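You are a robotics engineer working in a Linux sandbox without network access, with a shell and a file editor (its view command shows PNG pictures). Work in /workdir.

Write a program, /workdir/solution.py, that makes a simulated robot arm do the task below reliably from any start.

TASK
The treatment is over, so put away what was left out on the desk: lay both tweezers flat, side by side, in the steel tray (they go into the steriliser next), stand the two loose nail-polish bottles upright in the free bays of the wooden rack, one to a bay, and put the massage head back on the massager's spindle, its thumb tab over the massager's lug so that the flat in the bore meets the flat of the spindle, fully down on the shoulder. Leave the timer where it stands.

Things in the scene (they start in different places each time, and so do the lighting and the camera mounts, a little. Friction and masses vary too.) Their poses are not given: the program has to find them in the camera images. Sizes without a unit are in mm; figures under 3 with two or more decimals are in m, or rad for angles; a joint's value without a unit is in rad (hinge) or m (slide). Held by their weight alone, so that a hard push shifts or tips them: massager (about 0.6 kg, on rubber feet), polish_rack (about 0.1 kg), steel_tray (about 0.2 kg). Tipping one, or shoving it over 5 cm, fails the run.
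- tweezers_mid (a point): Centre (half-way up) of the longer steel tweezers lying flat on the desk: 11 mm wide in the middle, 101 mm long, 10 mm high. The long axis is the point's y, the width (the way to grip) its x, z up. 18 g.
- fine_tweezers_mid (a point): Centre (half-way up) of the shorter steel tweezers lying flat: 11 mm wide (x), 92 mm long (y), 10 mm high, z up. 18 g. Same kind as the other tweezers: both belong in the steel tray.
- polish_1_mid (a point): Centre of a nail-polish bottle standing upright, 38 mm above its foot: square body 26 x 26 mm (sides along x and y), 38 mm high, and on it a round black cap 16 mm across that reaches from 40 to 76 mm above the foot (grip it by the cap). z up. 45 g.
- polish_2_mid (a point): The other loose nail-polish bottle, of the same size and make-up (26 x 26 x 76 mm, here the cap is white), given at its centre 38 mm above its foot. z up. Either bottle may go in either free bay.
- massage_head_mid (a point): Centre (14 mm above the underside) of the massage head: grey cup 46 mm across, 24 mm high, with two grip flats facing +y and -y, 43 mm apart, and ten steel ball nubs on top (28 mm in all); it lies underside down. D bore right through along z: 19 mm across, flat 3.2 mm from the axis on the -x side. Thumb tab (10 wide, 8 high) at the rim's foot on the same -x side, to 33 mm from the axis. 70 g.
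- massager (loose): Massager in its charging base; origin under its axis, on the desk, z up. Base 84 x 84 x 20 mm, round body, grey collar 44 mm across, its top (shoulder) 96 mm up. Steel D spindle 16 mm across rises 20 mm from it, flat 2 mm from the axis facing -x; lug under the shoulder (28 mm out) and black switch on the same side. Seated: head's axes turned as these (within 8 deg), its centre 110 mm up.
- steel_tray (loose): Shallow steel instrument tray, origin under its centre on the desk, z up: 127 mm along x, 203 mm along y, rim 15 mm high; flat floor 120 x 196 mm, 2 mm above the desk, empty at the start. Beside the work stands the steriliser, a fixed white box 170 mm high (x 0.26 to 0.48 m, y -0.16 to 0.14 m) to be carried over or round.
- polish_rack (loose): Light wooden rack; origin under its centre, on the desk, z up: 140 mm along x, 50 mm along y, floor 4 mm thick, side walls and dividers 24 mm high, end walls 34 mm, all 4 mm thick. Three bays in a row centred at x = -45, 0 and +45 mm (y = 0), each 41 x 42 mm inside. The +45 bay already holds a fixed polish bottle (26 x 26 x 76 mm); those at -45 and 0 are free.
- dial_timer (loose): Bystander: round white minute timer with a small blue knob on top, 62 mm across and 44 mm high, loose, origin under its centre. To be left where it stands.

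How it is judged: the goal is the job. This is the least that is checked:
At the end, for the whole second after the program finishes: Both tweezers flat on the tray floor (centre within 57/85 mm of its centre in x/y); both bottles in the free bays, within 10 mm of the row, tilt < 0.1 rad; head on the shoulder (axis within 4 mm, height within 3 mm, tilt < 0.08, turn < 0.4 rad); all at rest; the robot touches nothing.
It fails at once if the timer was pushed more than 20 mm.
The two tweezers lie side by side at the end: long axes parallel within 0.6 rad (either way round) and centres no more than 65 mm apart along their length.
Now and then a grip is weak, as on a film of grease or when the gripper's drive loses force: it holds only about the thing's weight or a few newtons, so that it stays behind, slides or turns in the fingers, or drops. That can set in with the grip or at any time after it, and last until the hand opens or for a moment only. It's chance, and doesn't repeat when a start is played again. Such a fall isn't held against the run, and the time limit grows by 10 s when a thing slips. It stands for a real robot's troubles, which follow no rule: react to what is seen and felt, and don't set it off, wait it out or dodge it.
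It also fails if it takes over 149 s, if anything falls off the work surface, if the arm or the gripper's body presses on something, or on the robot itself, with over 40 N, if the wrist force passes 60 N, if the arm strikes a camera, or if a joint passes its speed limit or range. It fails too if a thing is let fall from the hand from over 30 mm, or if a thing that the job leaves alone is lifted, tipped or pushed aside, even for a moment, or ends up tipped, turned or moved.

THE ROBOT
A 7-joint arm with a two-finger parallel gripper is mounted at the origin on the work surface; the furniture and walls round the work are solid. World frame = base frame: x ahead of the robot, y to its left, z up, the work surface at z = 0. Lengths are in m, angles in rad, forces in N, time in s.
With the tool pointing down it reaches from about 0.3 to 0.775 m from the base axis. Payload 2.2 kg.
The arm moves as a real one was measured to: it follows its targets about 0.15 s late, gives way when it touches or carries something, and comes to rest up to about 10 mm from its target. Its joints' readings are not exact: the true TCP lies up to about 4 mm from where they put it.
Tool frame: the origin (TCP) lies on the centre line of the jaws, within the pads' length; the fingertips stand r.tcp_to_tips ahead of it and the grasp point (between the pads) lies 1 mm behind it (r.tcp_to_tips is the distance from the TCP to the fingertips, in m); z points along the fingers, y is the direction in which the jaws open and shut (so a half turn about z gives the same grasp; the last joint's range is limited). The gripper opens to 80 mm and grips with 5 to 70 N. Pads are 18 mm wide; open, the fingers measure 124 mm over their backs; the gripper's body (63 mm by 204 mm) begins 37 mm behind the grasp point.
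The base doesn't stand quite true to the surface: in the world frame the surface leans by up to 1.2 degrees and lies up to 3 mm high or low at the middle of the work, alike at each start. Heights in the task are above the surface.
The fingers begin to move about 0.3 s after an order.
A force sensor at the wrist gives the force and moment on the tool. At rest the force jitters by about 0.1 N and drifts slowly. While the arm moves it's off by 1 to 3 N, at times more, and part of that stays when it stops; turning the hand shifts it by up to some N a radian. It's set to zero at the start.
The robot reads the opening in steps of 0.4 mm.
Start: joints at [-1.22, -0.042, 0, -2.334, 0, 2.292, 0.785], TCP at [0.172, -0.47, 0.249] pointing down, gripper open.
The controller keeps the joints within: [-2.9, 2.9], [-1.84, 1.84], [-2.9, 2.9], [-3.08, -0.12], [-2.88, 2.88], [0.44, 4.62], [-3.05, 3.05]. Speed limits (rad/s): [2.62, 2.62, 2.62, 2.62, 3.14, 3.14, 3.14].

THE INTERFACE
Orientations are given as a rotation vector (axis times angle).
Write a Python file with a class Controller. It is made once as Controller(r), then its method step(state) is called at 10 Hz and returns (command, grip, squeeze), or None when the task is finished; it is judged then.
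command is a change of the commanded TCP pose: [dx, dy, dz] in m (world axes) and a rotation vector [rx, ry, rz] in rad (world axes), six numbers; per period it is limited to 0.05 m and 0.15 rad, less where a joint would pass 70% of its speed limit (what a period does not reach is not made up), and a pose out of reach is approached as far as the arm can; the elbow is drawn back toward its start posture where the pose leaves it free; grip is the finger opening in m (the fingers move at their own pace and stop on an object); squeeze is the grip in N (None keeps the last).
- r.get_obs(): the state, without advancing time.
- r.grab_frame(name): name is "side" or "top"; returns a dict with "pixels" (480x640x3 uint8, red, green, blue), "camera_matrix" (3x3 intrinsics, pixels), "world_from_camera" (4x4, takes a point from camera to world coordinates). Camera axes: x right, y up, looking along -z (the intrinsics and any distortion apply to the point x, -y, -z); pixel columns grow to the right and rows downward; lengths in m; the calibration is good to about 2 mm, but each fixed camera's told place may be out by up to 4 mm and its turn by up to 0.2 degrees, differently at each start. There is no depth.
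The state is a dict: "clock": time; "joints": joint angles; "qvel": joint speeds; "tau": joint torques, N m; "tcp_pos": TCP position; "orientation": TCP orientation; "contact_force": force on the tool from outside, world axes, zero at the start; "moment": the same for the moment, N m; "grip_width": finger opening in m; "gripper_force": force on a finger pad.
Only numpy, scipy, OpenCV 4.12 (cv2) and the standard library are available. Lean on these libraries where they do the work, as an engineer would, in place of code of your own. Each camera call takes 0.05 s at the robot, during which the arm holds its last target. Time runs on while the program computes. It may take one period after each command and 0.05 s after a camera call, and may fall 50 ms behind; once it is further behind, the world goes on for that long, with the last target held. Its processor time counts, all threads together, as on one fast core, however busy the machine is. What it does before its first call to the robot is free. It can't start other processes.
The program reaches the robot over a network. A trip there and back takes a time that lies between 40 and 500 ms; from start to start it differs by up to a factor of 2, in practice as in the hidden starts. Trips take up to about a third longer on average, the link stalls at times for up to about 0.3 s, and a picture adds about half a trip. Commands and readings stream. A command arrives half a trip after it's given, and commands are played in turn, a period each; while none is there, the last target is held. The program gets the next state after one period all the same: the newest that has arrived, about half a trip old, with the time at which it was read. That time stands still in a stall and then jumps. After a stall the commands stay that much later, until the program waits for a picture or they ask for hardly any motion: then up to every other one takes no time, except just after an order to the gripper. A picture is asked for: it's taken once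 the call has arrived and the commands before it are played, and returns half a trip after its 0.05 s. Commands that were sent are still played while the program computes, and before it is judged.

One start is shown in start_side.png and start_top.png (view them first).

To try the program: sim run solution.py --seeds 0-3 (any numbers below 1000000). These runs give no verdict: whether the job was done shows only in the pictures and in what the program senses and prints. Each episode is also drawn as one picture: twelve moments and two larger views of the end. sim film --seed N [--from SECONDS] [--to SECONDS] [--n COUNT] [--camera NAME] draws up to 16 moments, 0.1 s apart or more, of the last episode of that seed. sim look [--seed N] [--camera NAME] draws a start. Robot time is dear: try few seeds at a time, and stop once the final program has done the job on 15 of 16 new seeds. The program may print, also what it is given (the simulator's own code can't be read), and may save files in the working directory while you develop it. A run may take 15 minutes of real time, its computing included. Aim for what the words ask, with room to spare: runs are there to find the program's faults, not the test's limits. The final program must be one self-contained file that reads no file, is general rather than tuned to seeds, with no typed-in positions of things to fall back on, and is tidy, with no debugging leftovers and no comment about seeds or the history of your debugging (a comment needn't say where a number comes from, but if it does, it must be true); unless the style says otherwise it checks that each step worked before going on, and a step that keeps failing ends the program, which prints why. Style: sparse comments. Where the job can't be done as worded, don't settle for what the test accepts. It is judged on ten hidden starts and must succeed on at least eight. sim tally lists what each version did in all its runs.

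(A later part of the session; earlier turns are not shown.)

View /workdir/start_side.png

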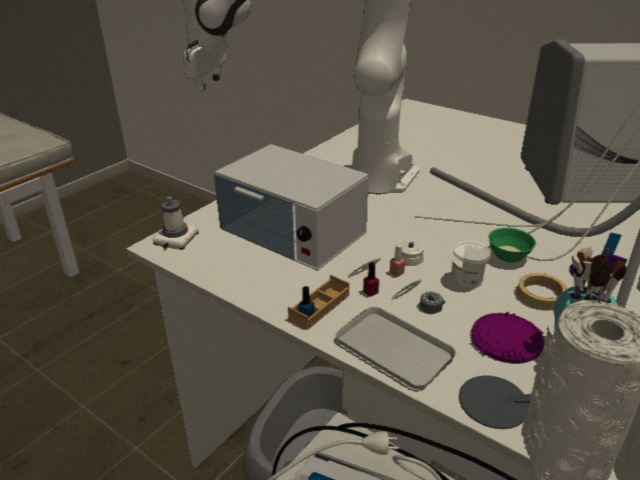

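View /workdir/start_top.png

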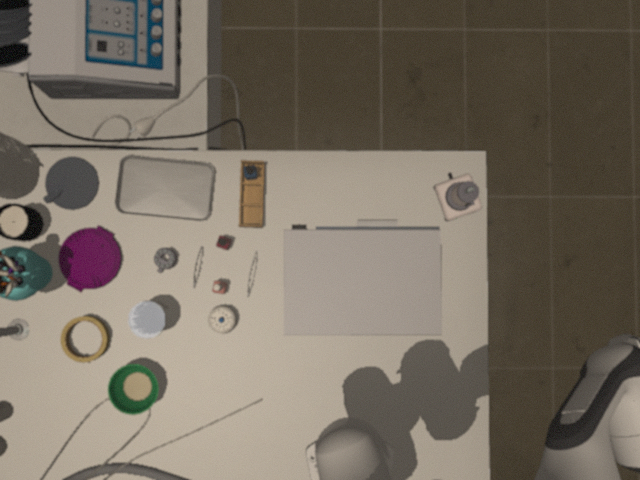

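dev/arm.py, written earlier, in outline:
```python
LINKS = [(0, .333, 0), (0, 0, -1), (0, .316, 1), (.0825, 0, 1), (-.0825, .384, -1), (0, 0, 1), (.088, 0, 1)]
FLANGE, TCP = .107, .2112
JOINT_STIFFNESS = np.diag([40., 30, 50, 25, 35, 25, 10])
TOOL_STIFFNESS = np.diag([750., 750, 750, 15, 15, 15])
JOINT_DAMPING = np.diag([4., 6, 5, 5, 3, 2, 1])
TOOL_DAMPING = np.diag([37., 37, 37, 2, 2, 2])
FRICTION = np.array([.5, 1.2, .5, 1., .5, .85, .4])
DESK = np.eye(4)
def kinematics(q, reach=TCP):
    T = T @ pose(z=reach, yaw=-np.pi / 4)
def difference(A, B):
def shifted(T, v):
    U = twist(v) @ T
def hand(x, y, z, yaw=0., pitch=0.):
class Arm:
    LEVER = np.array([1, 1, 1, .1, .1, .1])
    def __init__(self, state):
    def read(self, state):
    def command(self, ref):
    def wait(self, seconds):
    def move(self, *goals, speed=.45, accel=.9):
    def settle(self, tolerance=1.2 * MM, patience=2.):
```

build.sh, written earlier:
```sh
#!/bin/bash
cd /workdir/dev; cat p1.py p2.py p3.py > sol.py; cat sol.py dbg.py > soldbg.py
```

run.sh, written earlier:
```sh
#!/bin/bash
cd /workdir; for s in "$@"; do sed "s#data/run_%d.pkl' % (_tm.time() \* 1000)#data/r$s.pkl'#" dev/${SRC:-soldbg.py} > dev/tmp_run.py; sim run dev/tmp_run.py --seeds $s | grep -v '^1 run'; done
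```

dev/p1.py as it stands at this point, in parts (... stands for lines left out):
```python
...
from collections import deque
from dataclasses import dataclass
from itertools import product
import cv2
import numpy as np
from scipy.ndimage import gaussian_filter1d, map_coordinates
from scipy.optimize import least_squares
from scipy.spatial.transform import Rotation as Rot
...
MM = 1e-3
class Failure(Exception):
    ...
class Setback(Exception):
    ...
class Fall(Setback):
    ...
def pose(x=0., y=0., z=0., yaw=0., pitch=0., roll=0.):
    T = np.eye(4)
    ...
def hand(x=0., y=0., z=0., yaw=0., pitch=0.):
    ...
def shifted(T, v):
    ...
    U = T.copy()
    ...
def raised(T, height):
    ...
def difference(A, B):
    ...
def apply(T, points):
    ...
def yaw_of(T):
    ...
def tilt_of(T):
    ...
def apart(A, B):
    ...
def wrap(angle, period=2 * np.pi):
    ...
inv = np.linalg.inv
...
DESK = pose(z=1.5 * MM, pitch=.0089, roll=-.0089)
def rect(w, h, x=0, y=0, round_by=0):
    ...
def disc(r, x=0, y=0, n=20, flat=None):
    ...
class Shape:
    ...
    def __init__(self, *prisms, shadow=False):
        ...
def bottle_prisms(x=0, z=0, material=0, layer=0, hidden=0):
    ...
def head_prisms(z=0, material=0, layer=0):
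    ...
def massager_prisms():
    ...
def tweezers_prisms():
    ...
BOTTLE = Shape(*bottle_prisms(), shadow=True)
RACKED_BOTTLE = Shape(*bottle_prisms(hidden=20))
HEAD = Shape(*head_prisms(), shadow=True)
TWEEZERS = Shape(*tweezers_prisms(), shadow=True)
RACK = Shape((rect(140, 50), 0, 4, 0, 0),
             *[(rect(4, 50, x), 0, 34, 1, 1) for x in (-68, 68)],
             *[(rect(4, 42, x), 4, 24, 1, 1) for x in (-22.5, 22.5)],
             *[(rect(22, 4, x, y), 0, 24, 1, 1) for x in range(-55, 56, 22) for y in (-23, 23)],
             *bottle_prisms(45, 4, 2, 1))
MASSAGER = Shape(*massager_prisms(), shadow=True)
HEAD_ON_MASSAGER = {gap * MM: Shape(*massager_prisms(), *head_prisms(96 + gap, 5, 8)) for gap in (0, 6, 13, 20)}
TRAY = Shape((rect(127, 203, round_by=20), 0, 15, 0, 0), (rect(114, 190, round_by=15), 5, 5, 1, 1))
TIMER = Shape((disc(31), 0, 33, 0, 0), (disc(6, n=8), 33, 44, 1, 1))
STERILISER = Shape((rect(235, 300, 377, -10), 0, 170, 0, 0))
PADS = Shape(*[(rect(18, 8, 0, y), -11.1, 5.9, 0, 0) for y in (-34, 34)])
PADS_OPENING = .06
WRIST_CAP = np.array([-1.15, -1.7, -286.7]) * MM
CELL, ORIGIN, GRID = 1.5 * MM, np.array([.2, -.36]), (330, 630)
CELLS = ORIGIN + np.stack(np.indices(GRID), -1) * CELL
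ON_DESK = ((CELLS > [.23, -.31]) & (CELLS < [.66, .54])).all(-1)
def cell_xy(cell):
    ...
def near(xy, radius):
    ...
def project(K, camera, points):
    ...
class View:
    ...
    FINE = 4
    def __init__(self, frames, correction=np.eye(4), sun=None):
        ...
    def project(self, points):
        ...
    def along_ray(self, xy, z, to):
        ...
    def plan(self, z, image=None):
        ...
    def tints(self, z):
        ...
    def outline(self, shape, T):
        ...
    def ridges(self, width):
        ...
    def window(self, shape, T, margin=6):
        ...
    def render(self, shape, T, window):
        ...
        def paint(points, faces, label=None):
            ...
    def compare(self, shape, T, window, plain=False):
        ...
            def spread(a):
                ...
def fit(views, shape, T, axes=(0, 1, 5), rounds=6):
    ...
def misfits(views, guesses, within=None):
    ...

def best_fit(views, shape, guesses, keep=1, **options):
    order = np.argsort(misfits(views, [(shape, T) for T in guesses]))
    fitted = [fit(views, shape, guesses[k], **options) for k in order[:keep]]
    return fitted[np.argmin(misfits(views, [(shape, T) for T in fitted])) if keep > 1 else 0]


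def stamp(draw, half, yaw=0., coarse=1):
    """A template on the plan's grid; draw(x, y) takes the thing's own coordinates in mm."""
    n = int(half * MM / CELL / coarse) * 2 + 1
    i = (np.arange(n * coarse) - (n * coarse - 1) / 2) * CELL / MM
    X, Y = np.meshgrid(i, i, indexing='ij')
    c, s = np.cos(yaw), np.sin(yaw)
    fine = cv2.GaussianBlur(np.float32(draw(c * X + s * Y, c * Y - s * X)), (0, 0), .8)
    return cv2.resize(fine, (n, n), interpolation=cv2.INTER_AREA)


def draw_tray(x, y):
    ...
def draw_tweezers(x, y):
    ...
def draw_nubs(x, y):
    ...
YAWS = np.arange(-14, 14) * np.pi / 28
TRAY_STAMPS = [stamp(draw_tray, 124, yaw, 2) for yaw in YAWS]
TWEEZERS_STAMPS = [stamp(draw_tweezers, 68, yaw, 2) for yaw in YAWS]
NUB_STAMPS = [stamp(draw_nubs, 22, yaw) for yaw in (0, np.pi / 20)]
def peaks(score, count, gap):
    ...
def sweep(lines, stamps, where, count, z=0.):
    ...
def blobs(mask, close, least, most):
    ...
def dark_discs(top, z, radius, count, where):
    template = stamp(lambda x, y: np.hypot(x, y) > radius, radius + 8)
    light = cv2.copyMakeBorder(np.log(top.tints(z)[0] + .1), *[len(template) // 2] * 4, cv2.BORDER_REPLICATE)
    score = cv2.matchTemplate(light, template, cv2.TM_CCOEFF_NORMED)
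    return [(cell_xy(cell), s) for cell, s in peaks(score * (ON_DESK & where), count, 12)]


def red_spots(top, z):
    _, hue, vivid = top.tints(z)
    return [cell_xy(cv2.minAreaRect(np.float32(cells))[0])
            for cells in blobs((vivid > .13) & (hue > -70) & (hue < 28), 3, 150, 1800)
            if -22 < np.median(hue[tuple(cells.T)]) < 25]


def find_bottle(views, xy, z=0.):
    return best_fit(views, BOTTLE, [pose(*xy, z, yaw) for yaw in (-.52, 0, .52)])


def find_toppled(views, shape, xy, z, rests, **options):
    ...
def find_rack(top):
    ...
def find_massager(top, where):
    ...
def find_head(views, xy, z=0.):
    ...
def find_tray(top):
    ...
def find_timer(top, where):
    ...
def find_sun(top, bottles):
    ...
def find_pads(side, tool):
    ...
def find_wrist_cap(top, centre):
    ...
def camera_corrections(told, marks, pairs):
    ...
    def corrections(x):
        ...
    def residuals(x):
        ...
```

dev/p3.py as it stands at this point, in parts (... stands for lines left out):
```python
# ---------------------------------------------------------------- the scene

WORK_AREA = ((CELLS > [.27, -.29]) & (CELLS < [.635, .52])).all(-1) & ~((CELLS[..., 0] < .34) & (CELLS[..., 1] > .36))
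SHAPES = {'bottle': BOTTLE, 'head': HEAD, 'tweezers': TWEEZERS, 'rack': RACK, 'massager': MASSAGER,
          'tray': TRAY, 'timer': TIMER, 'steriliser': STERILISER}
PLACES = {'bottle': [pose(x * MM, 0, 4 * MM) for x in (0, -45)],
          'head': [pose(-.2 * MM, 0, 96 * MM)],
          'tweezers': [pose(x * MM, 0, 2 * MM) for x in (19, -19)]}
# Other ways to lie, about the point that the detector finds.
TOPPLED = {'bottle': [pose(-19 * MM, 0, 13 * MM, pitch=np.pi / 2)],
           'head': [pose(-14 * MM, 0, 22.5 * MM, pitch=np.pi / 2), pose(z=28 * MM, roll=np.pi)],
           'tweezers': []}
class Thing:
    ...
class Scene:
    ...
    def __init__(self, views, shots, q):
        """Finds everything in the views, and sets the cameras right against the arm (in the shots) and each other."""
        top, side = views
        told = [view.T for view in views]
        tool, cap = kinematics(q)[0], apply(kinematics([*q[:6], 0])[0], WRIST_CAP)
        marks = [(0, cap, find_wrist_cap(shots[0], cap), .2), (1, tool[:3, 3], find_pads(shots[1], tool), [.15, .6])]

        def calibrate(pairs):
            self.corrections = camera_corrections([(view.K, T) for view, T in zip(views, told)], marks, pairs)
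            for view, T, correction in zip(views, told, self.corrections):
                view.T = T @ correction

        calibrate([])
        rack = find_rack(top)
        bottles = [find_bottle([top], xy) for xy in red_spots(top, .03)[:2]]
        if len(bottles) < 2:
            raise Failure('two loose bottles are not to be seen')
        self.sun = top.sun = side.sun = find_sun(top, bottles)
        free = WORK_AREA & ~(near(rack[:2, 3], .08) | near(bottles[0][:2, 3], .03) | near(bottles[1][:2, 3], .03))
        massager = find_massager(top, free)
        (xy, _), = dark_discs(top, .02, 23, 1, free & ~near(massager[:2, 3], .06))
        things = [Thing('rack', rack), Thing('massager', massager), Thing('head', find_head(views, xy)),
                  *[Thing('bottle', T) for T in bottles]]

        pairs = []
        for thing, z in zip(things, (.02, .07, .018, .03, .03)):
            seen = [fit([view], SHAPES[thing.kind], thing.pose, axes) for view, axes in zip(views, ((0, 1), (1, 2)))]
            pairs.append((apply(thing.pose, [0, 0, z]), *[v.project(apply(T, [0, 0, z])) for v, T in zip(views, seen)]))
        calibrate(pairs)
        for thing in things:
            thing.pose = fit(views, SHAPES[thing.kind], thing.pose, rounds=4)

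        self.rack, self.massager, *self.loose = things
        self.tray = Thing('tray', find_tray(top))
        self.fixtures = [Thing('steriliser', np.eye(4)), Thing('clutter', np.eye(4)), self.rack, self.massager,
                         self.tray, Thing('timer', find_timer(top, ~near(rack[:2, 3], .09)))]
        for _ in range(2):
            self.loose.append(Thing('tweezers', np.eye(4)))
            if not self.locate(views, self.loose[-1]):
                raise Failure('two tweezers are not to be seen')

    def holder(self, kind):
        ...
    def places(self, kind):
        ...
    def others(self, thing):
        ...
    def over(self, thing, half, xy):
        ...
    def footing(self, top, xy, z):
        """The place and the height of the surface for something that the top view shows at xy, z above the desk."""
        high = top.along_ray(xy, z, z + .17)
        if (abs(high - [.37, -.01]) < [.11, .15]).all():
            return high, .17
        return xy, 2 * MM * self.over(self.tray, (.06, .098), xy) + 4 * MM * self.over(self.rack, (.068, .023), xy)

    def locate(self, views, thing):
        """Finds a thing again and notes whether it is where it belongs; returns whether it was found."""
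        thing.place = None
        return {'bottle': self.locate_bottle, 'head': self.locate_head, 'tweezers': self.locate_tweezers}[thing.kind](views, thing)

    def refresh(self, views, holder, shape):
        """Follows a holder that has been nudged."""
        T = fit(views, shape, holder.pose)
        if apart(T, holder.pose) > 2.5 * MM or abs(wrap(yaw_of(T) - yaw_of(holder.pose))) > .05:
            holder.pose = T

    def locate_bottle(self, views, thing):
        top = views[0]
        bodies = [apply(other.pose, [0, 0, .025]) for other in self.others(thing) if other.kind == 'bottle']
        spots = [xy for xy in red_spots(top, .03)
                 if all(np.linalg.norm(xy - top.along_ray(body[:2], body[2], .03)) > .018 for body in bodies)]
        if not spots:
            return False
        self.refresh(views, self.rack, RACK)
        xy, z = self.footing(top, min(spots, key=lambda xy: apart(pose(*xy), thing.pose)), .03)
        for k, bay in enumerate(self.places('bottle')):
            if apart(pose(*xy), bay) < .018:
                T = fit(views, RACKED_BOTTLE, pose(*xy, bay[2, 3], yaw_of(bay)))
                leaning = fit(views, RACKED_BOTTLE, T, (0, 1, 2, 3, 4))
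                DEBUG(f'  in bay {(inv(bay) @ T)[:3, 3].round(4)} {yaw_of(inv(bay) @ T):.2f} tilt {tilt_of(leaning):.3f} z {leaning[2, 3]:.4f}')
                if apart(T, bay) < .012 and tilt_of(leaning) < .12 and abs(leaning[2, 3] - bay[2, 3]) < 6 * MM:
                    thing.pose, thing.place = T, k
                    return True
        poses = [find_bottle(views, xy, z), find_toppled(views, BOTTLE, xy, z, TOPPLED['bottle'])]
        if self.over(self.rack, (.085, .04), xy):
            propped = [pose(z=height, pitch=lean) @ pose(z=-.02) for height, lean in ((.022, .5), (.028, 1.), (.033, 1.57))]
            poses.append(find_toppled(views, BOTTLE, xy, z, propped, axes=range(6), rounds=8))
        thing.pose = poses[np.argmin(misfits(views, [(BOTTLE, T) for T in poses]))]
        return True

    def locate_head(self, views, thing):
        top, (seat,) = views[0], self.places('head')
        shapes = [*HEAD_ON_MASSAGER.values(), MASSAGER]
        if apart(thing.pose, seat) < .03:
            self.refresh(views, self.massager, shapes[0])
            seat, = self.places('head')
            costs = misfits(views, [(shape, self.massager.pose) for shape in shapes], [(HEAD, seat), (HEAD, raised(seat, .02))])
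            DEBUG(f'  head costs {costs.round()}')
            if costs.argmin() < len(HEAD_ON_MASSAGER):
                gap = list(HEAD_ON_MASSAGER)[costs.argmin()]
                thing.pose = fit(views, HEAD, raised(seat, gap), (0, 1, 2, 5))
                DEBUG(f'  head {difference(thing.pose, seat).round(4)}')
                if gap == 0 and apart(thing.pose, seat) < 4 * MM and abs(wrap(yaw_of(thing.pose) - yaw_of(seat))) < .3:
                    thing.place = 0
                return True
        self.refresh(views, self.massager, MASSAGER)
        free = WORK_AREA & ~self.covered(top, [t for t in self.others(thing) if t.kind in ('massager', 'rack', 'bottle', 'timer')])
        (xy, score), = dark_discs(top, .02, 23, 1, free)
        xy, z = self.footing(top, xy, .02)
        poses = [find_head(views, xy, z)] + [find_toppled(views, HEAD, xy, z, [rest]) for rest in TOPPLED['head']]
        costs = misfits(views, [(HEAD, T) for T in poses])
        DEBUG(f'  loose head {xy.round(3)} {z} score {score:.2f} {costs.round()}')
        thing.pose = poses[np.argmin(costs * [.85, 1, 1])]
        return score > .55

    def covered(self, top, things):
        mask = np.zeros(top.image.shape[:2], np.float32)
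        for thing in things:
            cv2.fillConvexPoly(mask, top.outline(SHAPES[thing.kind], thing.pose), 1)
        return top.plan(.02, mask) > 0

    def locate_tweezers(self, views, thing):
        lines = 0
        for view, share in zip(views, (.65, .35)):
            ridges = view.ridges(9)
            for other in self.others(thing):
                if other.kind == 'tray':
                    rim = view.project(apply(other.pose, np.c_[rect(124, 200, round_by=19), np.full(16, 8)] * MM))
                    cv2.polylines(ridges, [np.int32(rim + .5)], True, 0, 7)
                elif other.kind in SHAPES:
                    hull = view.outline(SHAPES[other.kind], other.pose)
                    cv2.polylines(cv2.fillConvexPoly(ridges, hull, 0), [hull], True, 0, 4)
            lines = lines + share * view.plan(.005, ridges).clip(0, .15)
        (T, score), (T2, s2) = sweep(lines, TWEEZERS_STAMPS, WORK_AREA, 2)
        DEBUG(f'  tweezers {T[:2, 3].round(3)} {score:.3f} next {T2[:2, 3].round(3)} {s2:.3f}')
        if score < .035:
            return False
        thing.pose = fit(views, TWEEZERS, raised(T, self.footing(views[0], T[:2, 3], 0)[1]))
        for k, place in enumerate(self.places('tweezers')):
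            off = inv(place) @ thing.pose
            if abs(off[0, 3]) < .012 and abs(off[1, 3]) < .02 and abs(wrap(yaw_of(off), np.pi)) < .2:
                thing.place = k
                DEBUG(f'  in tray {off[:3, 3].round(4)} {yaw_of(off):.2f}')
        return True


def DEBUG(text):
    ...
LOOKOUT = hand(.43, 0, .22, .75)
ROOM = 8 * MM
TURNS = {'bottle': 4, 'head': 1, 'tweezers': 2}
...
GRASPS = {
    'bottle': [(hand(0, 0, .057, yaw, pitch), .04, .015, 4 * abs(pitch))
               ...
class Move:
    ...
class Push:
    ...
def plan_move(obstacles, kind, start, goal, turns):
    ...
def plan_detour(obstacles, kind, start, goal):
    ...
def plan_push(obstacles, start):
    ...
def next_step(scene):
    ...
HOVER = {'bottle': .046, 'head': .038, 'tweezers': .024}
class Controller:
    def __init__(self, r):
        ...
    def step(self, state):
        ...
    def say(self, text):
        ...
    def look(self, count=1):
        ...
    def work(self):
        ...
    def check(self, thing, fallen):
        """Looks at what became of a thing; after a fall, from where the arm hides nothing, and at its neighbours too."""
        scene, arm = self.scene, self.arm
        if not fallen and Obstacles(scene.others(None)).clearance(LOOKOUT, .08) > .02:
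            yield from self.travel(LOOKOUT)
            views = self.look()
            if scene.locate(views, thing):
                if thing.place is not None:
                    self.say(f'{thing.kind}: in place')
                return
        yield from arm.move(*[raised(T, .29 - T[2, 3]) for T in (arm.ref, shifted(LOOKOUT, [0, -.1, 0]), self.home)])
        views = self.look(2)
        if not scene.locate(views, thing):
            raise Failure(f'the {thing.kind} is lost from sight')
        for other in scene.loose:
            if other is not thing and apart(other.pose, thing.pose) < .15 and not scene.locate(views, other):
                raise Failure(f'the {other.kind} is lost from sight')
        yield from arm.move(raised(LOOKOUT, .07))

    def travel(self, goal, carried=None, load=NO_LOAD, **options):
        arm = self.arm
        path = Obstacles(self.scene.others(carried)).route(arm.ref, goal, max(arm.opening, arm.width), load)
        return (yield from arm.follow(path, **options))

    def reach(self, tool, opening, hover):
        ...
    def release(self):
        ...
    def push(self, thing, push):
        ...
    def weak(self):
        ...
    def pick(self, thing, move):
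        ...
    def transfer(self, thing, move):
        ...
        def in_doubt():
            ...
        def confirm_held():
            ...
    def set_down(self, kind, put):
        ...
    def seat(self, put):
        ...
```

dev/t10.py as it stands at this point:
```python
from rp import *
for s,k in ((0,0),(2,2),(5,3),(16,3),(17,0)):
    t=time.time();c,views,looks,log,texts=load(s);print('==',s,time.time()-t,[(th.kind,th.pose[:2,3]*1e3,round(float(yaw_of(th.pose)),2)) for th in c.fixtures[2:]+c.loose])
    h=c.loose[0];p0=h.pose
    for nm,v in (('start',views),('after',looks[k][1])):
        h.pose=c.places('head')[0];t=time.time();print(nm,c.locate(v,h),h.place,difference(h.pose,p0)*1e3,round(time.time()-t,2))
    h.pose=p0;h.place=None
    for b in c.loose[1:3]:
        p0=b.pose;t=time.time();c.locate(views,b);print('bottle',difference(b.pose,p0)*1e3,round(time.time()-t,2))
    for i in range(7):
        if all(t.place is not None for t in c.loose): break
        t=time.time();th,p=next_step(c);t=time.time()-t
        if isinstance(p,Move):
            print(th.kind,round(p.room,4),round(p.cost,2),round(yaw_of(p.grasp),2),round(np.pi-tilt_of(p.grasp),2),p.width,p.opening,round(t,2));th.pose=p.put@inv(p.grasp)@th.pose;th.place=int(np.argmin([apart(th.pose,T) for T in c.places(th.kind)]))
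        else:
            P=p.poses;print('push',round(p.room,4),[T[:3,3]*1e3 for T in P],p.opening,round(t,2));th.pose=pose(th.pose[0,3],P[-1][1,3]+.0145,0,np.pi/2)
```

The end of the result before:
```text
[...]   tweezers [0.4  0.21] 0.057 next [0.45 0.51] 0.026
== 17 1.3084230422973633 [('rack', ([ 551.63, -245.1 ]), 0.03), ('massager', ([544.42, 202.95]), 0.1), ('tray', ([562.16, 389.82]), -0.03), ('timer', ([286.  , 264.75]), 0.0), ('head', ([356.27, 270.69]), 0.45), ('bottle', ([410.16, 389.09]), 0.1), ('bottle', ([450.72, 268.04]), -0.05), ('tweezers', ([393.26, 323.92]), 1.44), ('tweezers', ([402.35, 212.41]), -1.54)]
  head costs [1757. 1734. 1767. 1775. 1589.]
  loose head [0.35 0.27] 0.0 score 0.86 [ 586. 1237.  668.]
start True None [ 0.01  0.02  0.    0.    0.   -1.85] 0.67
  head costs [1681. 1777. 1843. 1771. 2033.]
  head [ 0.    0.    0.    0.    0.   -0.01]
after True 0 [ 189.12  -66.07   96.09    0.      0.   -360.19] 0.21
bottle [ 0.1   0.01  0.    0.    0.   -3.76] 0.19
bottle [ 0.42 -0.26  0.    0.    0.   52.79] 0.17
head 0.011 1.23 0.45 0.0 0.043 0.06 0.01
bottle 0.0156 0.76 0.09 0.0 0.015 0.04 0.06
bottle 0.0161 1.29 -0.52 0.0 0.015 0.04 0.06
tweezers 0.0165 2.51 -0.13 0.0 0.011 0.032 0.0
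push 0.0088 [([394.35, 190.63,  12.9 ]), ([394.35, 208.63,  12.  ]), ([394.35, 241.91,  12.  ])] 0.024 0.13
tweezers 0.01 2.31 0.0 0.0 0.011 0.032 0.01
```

```bash
cd /workdir/dev; python3 - <<'E'
s=open('p1.py').read()
s=s.replace("""    return best_fit(views, BOTTLE, [pose(*xy, z, yaw) for yaw in (-.52, 0, .52)])
""","""    centred = fit(views, BOTTLE, pose(*xy, z), (0, 1), 3)
    return best_fit(views, BOTTLE, [centred @ pose(yaw=k * np.pi / 12) for k in range(-3, 3)])
""")
s=s.replace('''def stamp(draw''','''def likeness(view, earlier, window):
    """How alike the fine detail in a window is to that of an earlier picture, allowing for a small shift."""
    def detail(v):
        light = np.log(v.image.mean(2) + 8)
        return cv2.GaussianBlur(light, (0, 0), .7) - cv2.GaussianBlur(light, (0, 0), 2.5)
    (u0, v0), (u1, v1) = window
    return cv2.matchTemplate(detail(view)[v0 - 2:v1 + 2, u0 - 2:u1 + 2], detail(earlier)[v0:v1, u0:u1],
                             cv2.TM_CCOEFF_NORMED).max()


def stamp(draw''')
s=s.replace('''def red_spots(top, z):
    _, hue, vivid = top.tints(z)
    return [cell_xy(cv2.minAreaRect(np.float32(cells))[0])
            for cells in blobs((vivid > .13) & (hue > -70) & (hue < 28), 3, 150, 1800)
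            if -22 < np.median(hue[tuple(cells.T)]) < 25]''','''def red_spots(top, where):
    _, hue, vivid = top.tints(.03)
    return [cell_xy(cv2.minAreaRect(np.float32(cells))[0])
            for cells in blobs((vivid > .13) & (hue > -70) & (hue < 28), 3, 150, 2000)
            if -22 < np.median(hue[tuple(cells.T)]) < 25 and where[tuple(cells.T)].mean() > .5]''')
open('p1.py','w').write(s)
s=open('p3.py').read()
s=s.replace("""WORK_AREA = ((CELLS > [.27, -.29]) & (CELLS < [.635, .52])).all(-1) & ~((CELLS[..., 0] < .34) & (CELLS[..., 1] > .36))
""","""WORK_AREA = ON_DESK & (CELLS[..., 0] < .64) & (CELLS[..., 1] < np.interp(CELLS[..., 0], [.32, .35, .48, .5], [.34, .47, .47, .53]))
""")
s=s.replace("red_spots(top, .03)[:2]","red_spots(top, WORK_AREA)[:2]")
s=s.replace("if not self.locate(views, self.loose[-1]):\n                raise Failure('two tweezers are not to be seen')","if not self.locate(views, self.loose[-1], WORK_AREA):\n                raise Failure('two tweezers are not to be seen')\n        self.first_views, self.first_spots = views, [thing.pose[:2, 3] for thing in self.loose]")
a=s.index("    def locate(self");b=s.index("    def refresh")
s=s[:a]+'''    def locate(self, views, thing, where):
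        """Finds a thing within a part of the plan and notes if it is where it belongs; returns whether it was found."""
        finder = {'bottle': self.locate_bottle, 'head': self.locate_head, 'tweezers': self.locate_tweezers}[thing.kind]
        thing.place = None
        return finder(views, thing, where & WORK_AREA)

    def around(self, top, thing, radius=.06):
        return near(top.along_ray(thing.pose[:2, 3], thing.pose[2, 3], 0), radius)

    def disturbed(self, top):
        """Where the desk looks different from at first, or things lay then."""
        now, then = top.tints(.02)[0], self.first_views[0].tints(.02)[0]
        changed = cv2.dilate(np.uint8(cv2.blur(abs(now - then), (3, 3)) > .08), np.ones((15, 15))) > 0
        return np.any([changed] + [near(xy, .03) for xy in self.first_spots], 0)

'''+s[b:]
s=s.replace("def locate_bottle(self, views, thing):","def locate_bottle(self, views, thing, where):").replace("red_spots(top, .03)","red_spots(top, where)").replace("def locate_tweezers(self, views, thing):","def locate_tweezers(self, views, thing, where):").replace("TWEEZERS_STAMPS, WORK_AREA, 2)","TWEEZERS_STAMPS, where, 2)")
a=s.index("    def locate_head");b=s.index("        xy, z = self.footing(top, xy, .02)")
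s=s[:a]+'''    def locate_head(self, views, thing, where):
        top, (seat,) = views[0], self.places('head')
        bare = np.mean([likeness(view, first, view.window(HEAD, seat, 0)) for view, first in zip(views, self.first_views)])
        DEBUG(f'  bare {bare:.2f}')
        if apart(thing.pose, seat) < .03 and bare < .7:
            self.refresh(views, self.massager, HEAD_ON_MASSAGER[0])
            seat, = self.places('head')
            costs = misfits(views, [(shape, self.massager.pose) for shape in HEAD_ON_MASSAGER.values()],
                            [(HEAD, seat), (HEAD, raised(seat, .02))])
            gap = list(HEAD_ON_MASSAGER)[costs.argmin()]
            thing.pose = fit(views, HEAD, raised(seat, gap), (0, 1, 2, 5))
            DEBUG(f'  head costs {costs.round()} {(difference(thing.pose, seat) * 1e3).round(1)}')
            if gap == 0 and apart(thing.pose, seat) < 4 * MM and abs(wrap(yaw_of(thing.pose) - yaw_of(seat))) < .3:
                thing.place = 0
            return True
        self.refresh(views, self.massager, MASSAGER)
        tall = [other for other in self.others(thing) if other.kind in ('massager', 'rack', 'bottle', 'timer')]
        (xy, score), = dark_discs(top, .02, 23, 1, where & ~self.covered(top, tall))
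        if score < .5:
            return False
'''+s[b:]
s=s.replace("        return score > .55\n","        return True\n")
a=s.index("        scene, arm = self.scene, self.arm\n        if not fallen");b=s.index("    def travel")
s=s[:a]+'''        scene, arm = self.scene, self.arm
        found = False
        if not fallen and Obstacles(scene.others(None)).clearance(LOOKOUT, .08) > .02:
            yield from self.travel(LOOKOUT)
            views = self.look()
            found = scene.locate(views, thing, scene.around(views[0], thing) & ~UNDER_LOOKOUT)
        if not found:
            yield from arm.move(*[raised(T, .29 - T[2, 3]) for T in (arm.ref, shifted(LOOKOUT, [0, -.1, 0]), self.home)])
            views = self.look(2)
            if not scene.locate(views, thing, scene.disturbed(views[0])):
                raise Failure(f'the {thing.kind} is lost from sight')
            for other in scene.loose:
                if other is not thing and apart(other.pose, thing.pose) < .15:
                    if not scene.locate(views, other, scene.around(views[0], other, .1)):
                        raise Failure(f'the {other.kind} is lost from sight')
            yield from arm.move(raised(LOOKOUT, .07))
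        if thing.place is not None:
            self.say(f'{thing.kind}: in place')

'''+s[b:]
s=s.replace("ROOM = 8","UNDER_LOOKOUT = (CELLS[..., 0] < .56) & (abs(CELLS[..., 1]) < .165)\nROOM = 8")
open('p3.py','w').write(s)
s=open('t10.py').read()
s=s.replace("c.locate(v,h)","c.locate(v,h,WORK_AREA)").replace("c.locate(views,b)","c.locate(views,b,c.around(views[0],b))").split("    for i in range(7)")[0]
open('t10.py','w').write(s)
E
./build.sh; OMP_NUM_THREADS=1 python3 t10.py | sed 's/array//g' | grep -v '^=='; ./run.sh 1 5 16
```

```text
  tweezers [0.39 0.33] 0.087 next [0.38 0.21] 0.075
  tweezers [0.38 0.21] 0.075 next [0.43 0.22] 0.029
  bare 1.00
  loose head [0.35 0.27] 0.0 score 0.82 [ 945. 1690. 1052.]
start True None [-0.02  0.07  0.    0.    0.    4.91] 0.62
  bare 0.45
  head costs [1898. 2125. 2161. 2134.] [ 0.2  1.7 -1.   0.   0.   2.7]
after True 0 [ 191.51 -502.15   95.02    0.      0.    106.52] 0.17
bottle [-0.18  0.19  0.    0.    0.   31.55] 0.22
bottle [-0.05 -0.01  0.    0.    0.    0.81] 0.21
  tweezers [0.4  0.33] 0.095 next [0.39 0.21] 0.083
  tweezers [0.39 0.21] 0.083 next [0.45 0.23] 0.048
  bare 1.00
  loose head [0.4  0.38] 0.0 score 0.77 [1038. 2518. 2210.]
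start True None [ -0.12  -0.68   0.     0.     0.   -32.78] 0.64
  bare 0.44
  head costs [2762. 2875. 2884. 2856.] [  1.1   1.   -1.4   0.    0.  -13.2]
after True 0 [ 132.91 -623.34   94.62    0.      0.   -189.66] 0.19
bottle [-0.03  0.32  0.    0.    0.   -3.07] 0.18
bottle [-0.05 -0.17  0.    0.    0.   -7.41] 0.19
  tweezers [0.39 0.33] 0.076 next [0.4  0.21] 0.070
  tweezers [0.4  0.21] 0.070 next [0.46 0.22] 0.019
  bare 1.00
  loose head [0.45 0.27] 0.0 score 0.84 [ 614. 1837. 1068.]
start True None [-0.07 -0.03  0.    0.    0.    4.14] 0.5
  bare 0.50
  head costs [1794. 2035. 2109. 2006.] [  1.    1.1   0.8   0.    0.  -28.2]
after True 0 [  89.53  -62.25   96.76    0.      0.   -565.55] 0.2
bottle [ -0.1    0.34   0.     0.     0.   -24.18] 0.18
bottle [-0.06  0.02  0.    0.    0.   -2.68] 0.17
  tweezers [0.38 0.33] 0.088 next [0.4  0.21] 0.066
  tweezers [0.4  0.21] 0.066 next [0.45 0.23] 0.016
  bare 1.00
  loose head [0.35 0.27] 0.0 score 0.84 [ 892. 1937. 1178.]
start True None [-0.09 -0.01  0.    0.    0.    2.38] 0.48
  bare 0.99
  loose head [0.35 0.27] 0.0 score 0.84 [ 787. 1840. 1063.]
after True None [  0.68  -0.76   0.     0.     0.   -28.67] 0.45
bottle [0.15 0.08 0.   0.   0.   8.13] 0.19
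bottle [ 0.02 -0.06  0.    0.    0.   18.35] 0.19
  tweezers [0.39 0.33] 0.081 next [0.4  0.21] 0.058
  tweezers [0.4  0.21] 0.058 next [0.46 0.22] 0.020
  bare 1.00
  loose head [0.35 0.27] 0.0 score 0.86 [ 586. 1239.  672.]
start True None [-0.04  0.02  0.    0.    0.    3.56] 0.63
  bare 0.61
  head costs [1682. 1779. 1844. 1770.] [  1.1   1.7   0.    0.    0.  -10.3]
after True 0 [ 189.05  -66.12   96.03    0.      0.   -359.46] 0.21
bottle [ 0.12  0.05  0.    0.    0.   -5.84] 0.22
bottle [-0.2  -0.47  0.    0.    0.   60.14] 0.21
seed 1: ran (88.17 s, 2.83 s of it while the program computed)
  peaks (forces smoothed over 0.04 s; joint_speed as a share of its limit): {'wrist_N': 7.26, 'joint_speed': 0.59}
  printed:
      tweezers [0.402 0.211] 0.075 next [0.39  0.328] 0.074
      tweezers [0.39  0.328] 0.074 next [0.444 0.325] 0.022
      4.4 head Move room 0.0110 at [0.353 0.271 0.   ] 0.47 tilt 0.00 cost 1.48 yaw 0.47 pitch 0.00 final True
      9.8  gripped 0.0431 30.0 [-0.0005  0.     -0.0004 -0.0031 -0.0015 -0.0175]
      9.9 s    ** pad force 16.84 w 0.0431 at [0.353 0.271 0.019]
     13.5 s  head: the grip gave way, so it was put back
      bare 0.99
      loose head [0.352 0.272] 0.0 score 0.86 [ 676. 1610.  951.]
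     15.4 head Move room 0.0110 at [0.353 0.273 0.   ] 0.44 tilt 0.00 cost 1.47 yaw 0.44 pitch 0.00 final True
     20.5  gripped 0.0431 30.0 [ 0.0001 -0.0005 -0.0001 -0.0039 -0.0038  0.004 ]
     25.7  entry False [-0.0002 -0.0006  0.014   0.0057 -0.0083  0.0132]
     27.4  put True [-0.0003 -0.0006 -0.0052  0.003  -0.0067  0.009 ]
      bare 0.43
      head costs [2588. 2695. 2736. 2659.] [ 0.5 -0.4 -0.2  0.   0.  -6.5]
     30.3 s  head: in place
     30.3 bottle Move room 0.0139 at [0.411 0.391 0.   ] -0.26 tilt 0.00 cost 0.63 yaw 0.26 pitch 0.00 final True
     35.7  gripped 0.0147 30.0 [-0.0005 -0.0007 -0.0015 -0.0034 -0.0024 -0.0099]
     39.4  put True [ 0.0002  0.0001  0.0004 -0.0012 -0.0012 -0.0008]
      in bay [0.0013 0.0018 0.    ] -0.00 tilt 0.026 z 0.0022
     42.2 s  bottle: in place
     42.2 bottle Move room 0.0137 at [0.45  0.271 0.   ] 0.12 tilt 0.00 cost 0.21 yaw 0.91 pitch 0.00 final True
     47.1  gripped 0.0147 30.0 [ 0.0002 -0.0006 -0.0005 -0.0044 -0.0021  0.0016]
     50.5  put True [ 0.0001  0.0004  0.0001  0.0006 -0.0013  0.0072]
      in bay [0.0001 0.0007 0.    ] -0.01 tilt 0.036 z 0.0033
     53.2 s  bottle: in place
     53.2 tweezers Move room 0.0165 at [0.389 0.327 0.   ] 1.42 tilt 0.00 cost 2.75 yaw -0.15 pitch 0.00 final True
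     58.0  gripped 0.0102 29.9 [-0.0008 -0.0004 -0.0004 -0.0059 -0.0037 -0.0161]
     62.9  put True [ 0.0007 -0.0001  0.001  -0.0021 -0.0019 -0.0115]
      tweezers [0.576 0.427] 0.076 next [0.564 0.481] 0.019
      in tray [ 0.0023 -0.0005  0.    ] -0.02
     66.4 s  tweezers: in place
     66.4 tweezers Push room 0.0070 at [0.401 0.21  0.   ] -1.46 tilt 0.00
      tweezers [0.393 0.253] 0.074 next [0.348 0.223] 0.008
     74.4 tweezers Move room 0.0078 at [0.393 0.253 0.   ] -1.12 tilt 0.00 cost 1.84 yaw 0.45 pitch 0.00 final True
     78.9  gripped 0.0102 30.0 [-0.0004  0.0002 -0.0003 -0.0042 -0.0039 -0.0146]
     82.8  put True [ 0.0006 -0.0001  0.0009 -0.0039 -0.004  -0.0141]
      tweezers [0.54  0.415] 0.072 next [0.528 0.469] 0.015
      in tray [ 0.002  -0.0027  0.    ] -0.03
     86.2 s  tweezers: in place
     86.2 s  everything is put away
seed 1 drawn, picture: /workdir/pics/film_35_1.png
seed 5: ran (100.65 s, 3.09 s of it while the program computed)
  peaks (forces smoothed over 0.04 s; joint_speed as a share of its limit): {'wrist_N': 8.51, 'joint_speed': 0.57}
  printed:
      tweezers [0.39  0.334] 0.074 next [0.402 0.214] 0.071
      tweezers [0.402 0.214] 0.071 next [0.456 0.226] 0.018
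      4.5 bottle Move room 0.0139 at [0.396 0.393 0.   ] 0.33 tilt 0.00 cost 1.52 yaw -0.19 pitch 0.00 final True
     10.8  gripped 0.0147 30.0 [-0.0003 -0.0004 -0.001  -0.0044 -0.0024 -0.009 ]
     16.7  put True [ 0.0002  0.0001  0.0002  0.0071 -0.0043  0.0145]
      in bay [0.0006 0.0022 0.    ] 0.02 tilt 0.074 z 0.0021
     20.4 s  bottle: in place
     20.4 bottle Move room 0.0105 at [0.354 0.276 0.   ] 0.05 tilt 0.00 cost 1.65 yaw -0.74 pitch 0.00 final True
     26.4  gripped 0.0147 30.0 [ 0.0002 -0.001  -0.0007 -0.0118 -0.0085 -0.0026]
     31.8  put True [ 0.0006  0.0007  0.0003  0.0084 -0.0064  0.0025]
      in bay [0.0005 0.0033 0.    ] -0.05 tilt 0.040 z 0.0029
     35.8 s  bottle: in place
     35.8 tweezers Move room 0.0165 at [0.392 0.333 0.   ] -1.61 tilt 0.00 cost 2.33 yaw -0.04 pitch 0.00 final True
     41.1  gripped 0.0102 30.0 [-0.0001  0.0002 -0.0001 -0.0034 -0.0024 -0.0133]
     45.8  put True [ 0.0008  0.0002  0.0009 -0.0041 -0.0039 -0.0174]
      tweezers [0.582 0.415] 0.069 next [0.57  0.361] 0.022
      in tray [ 0.0013 -0.0011  0.    ] -0.02
     49.5 s  tweezers: in place
     49.5 head Move room 0.0100 at [0.452 0.267 0.   ] 0.18 tilt 0.00 cost 4.80 yaw 2.27 pitch 0.00 final True
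     56.1  gripped 0.0442 30.0 [ 0.0001 -0.0002  0.0002 -0.0004  0.0013  0.0003]
     56.9 s    ** pad force 6.54 w 0.0446 at [0.457 0.269 0.11 ]
     60.7 s  head: the grip gave way, so it was put back
      bare 0.97
      loose head [0.454 0.267] 0.0 score 0.84 [ 645. 1909. 1137.]
     63.6 head Move room 0.0100 at [0.455 0.268 0.   ] 0.23 tilt 0.00 cost 4.87 yaw 2.32 pitch 0.00 final True
     69.7  gripped 0.0442 30.0 [ 0.0001 -0.0004 -0.     -0.0029 -0.0002  0.0039]
     73.3  entry False [-0.0007  0.0002  0.0134  0.0057  0.0014  0.0091]
     74.6  put True [-0.0005  0.0003  0.0005  0.0098  0.0019  0.0075]
      bare 0.52
      head costs [1788. 2048. 2162. 2053.] [ 0.5  1.1  0.7  0.   0.  19.9]
     77.6 s  head: in place
     77.6 tweezers Push room 0.0083 at [0.402 0.213 0.   ] -1.54 tilt 0.00
      tweezers [0.402 0.259] 0.071 next [0.351 0.241] 0.008
     85.5 tweezers Move room 0.0111 at [0.403 0.258 0.   ] -1.51 tilt 0.00 cost 2.18 yaw 0.07 pitch 0.00 final True
     90.3  gripped 0.0102 30.0 [-0.0004  0.0002 -0.0003 -0.0044 -0.0048 -0.0146]
     95.0  put True [ 0.0002 -0.0005  0.0008 -0.0039 -0.0052 -0.0159]
      tweezers [0.543 0.415] 0.064 next [0.531 0.361] 0.016
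      in tray [ 0.0009 -0.0022  0.    ] -0.02
     98.6 s  tweezers: in place
     98.6 s  everything is put away
seed 5 drawn, picture: /workdir/pics/film_36_5.png
seed 16: ran (81.47 s, 2.37 s of it while the program computed)
  peaks (forces smoothed over 0.04 s; joint_speed as a share of its limit): {'wrist_N': 10.78, 'joint_speed': 0.57}
  printed:
      tweezers [0.381 0.328] 0.087 next [0.399 0.214] 0.067
      tweezers [0.399 0.214] 0.067 next [0.453 0.226] 0.016
      4.7 bottle Move room 0.0139 at [0.443 0.272 0.   ] 0.21 tilt 0.00 cost 0.27 yaw 0.73 pitch 0.00 final True
     10.5  gripped 0.0147 30.0 [-0.0002 -0.     -0.0007 -0.0066 -0.0043 -0.0181]
     13.9  put True [-0.      0.0007  0.0004  0.0034 -0.0007  0.006 ]
      in bay [0.0031 0.0023 0.    ] -0.02 tilt 0.016 z 0.0032
     16.8 s  bottle: in place
     16.8 bottle Move room 0.0149 at [0.405 0.387 0.   ] 0.17 tilt 0.00 cost 2.16 yaw -0.61 pitch 0.00 final True
     22.9  gripped 0.0147 30.0 [-0.0002 -0.0003 -0.0008 -0.0068 -0.0052 -0.0127]
     28.0  put True [-0.0003  0.0001  0.0003  0.0029 -0.0018 -0.0003]
      in bay [ 0.0008 -0.0003  0.    ] -0.05 tilt 0.010 z 0.0036
     30.7 s  bottle: in place
     30.7 tweezers Move room 0.0083 at [0.384 0.329 0.   ] -1.39 tilt 0.00 cost 2.51 yaw 0.18 pitch 0.00 final True
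     35.7  gripped 0.0102 30.0 [-0.0005 -0.     -0.0005 -0.0044 -0.0035 -0.0164]
     40.1  put True [ 0.001   0.0003  0.0009 -0.003  -0.0044 -0.0144]
      tweezers [0.576 0.397] 0.075 next [0.588 0.451] 0.020
      in tray [ 0.0018 -0.0012  0.    ] -0.02
     43.6 s  tweezers: in place
     43.6 head Move room 0.0089 at [0.354 0.271 0.   ] -0.34 tilt 0.00 cost 3.94 yaw 0.71 pitch 0.00 final True
     49.1  gripped 0.0442 30.0 [ 0.0005 -0.0002  0.0002 -0.004  -0.0073  0.0062]
     54.4  entry False [-0.      0.0001  0.0137  0.0148 -0.0066  0.0153]
     55.9  put True [ 0.     -0.0003  0.0008  0.0053 -0.0042  0.0109]
      bare 0.39
      head costs [1580. 1605. 1765. 1826.] [  1.6  -1.1  -0.1   0.    0.  -20.9]
     58.8 s  head: in place
     58.8 tweezers Push room 0.0081 at [0.397 0.214 0.   ] -1.50 tilt 0.00
      tweezers [0.396 0.259] 0.064 next [0.45  0.244] 0.005
     67.0 tweezers Move room 0.0116 at [0.395 0.258 0.   ] -1.52 tilt 0.00 cost 2.23 yaw 0.05 pitch 0.00 final True
     71.8  gripped 0.0102 30.0 [-0.0005  0.0001 -0.0003 -0.005  -0.0032 -0.0149]
     76.0  put True [ 0.0005 -0.0001  0.0008 -0.0043 -0.0039 -0.0142]
      tweezers [0.54 0.4 ] 0.070 next [0.528 0.346] 0.021
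      in tray [ 0.002  -0.0015  0.    ] -0.04
     79.5 s  tweezers: in place
     79.5 s  everything is put away
seed 16 drawn, picture: /workdir/pics/film_37_16.png
```

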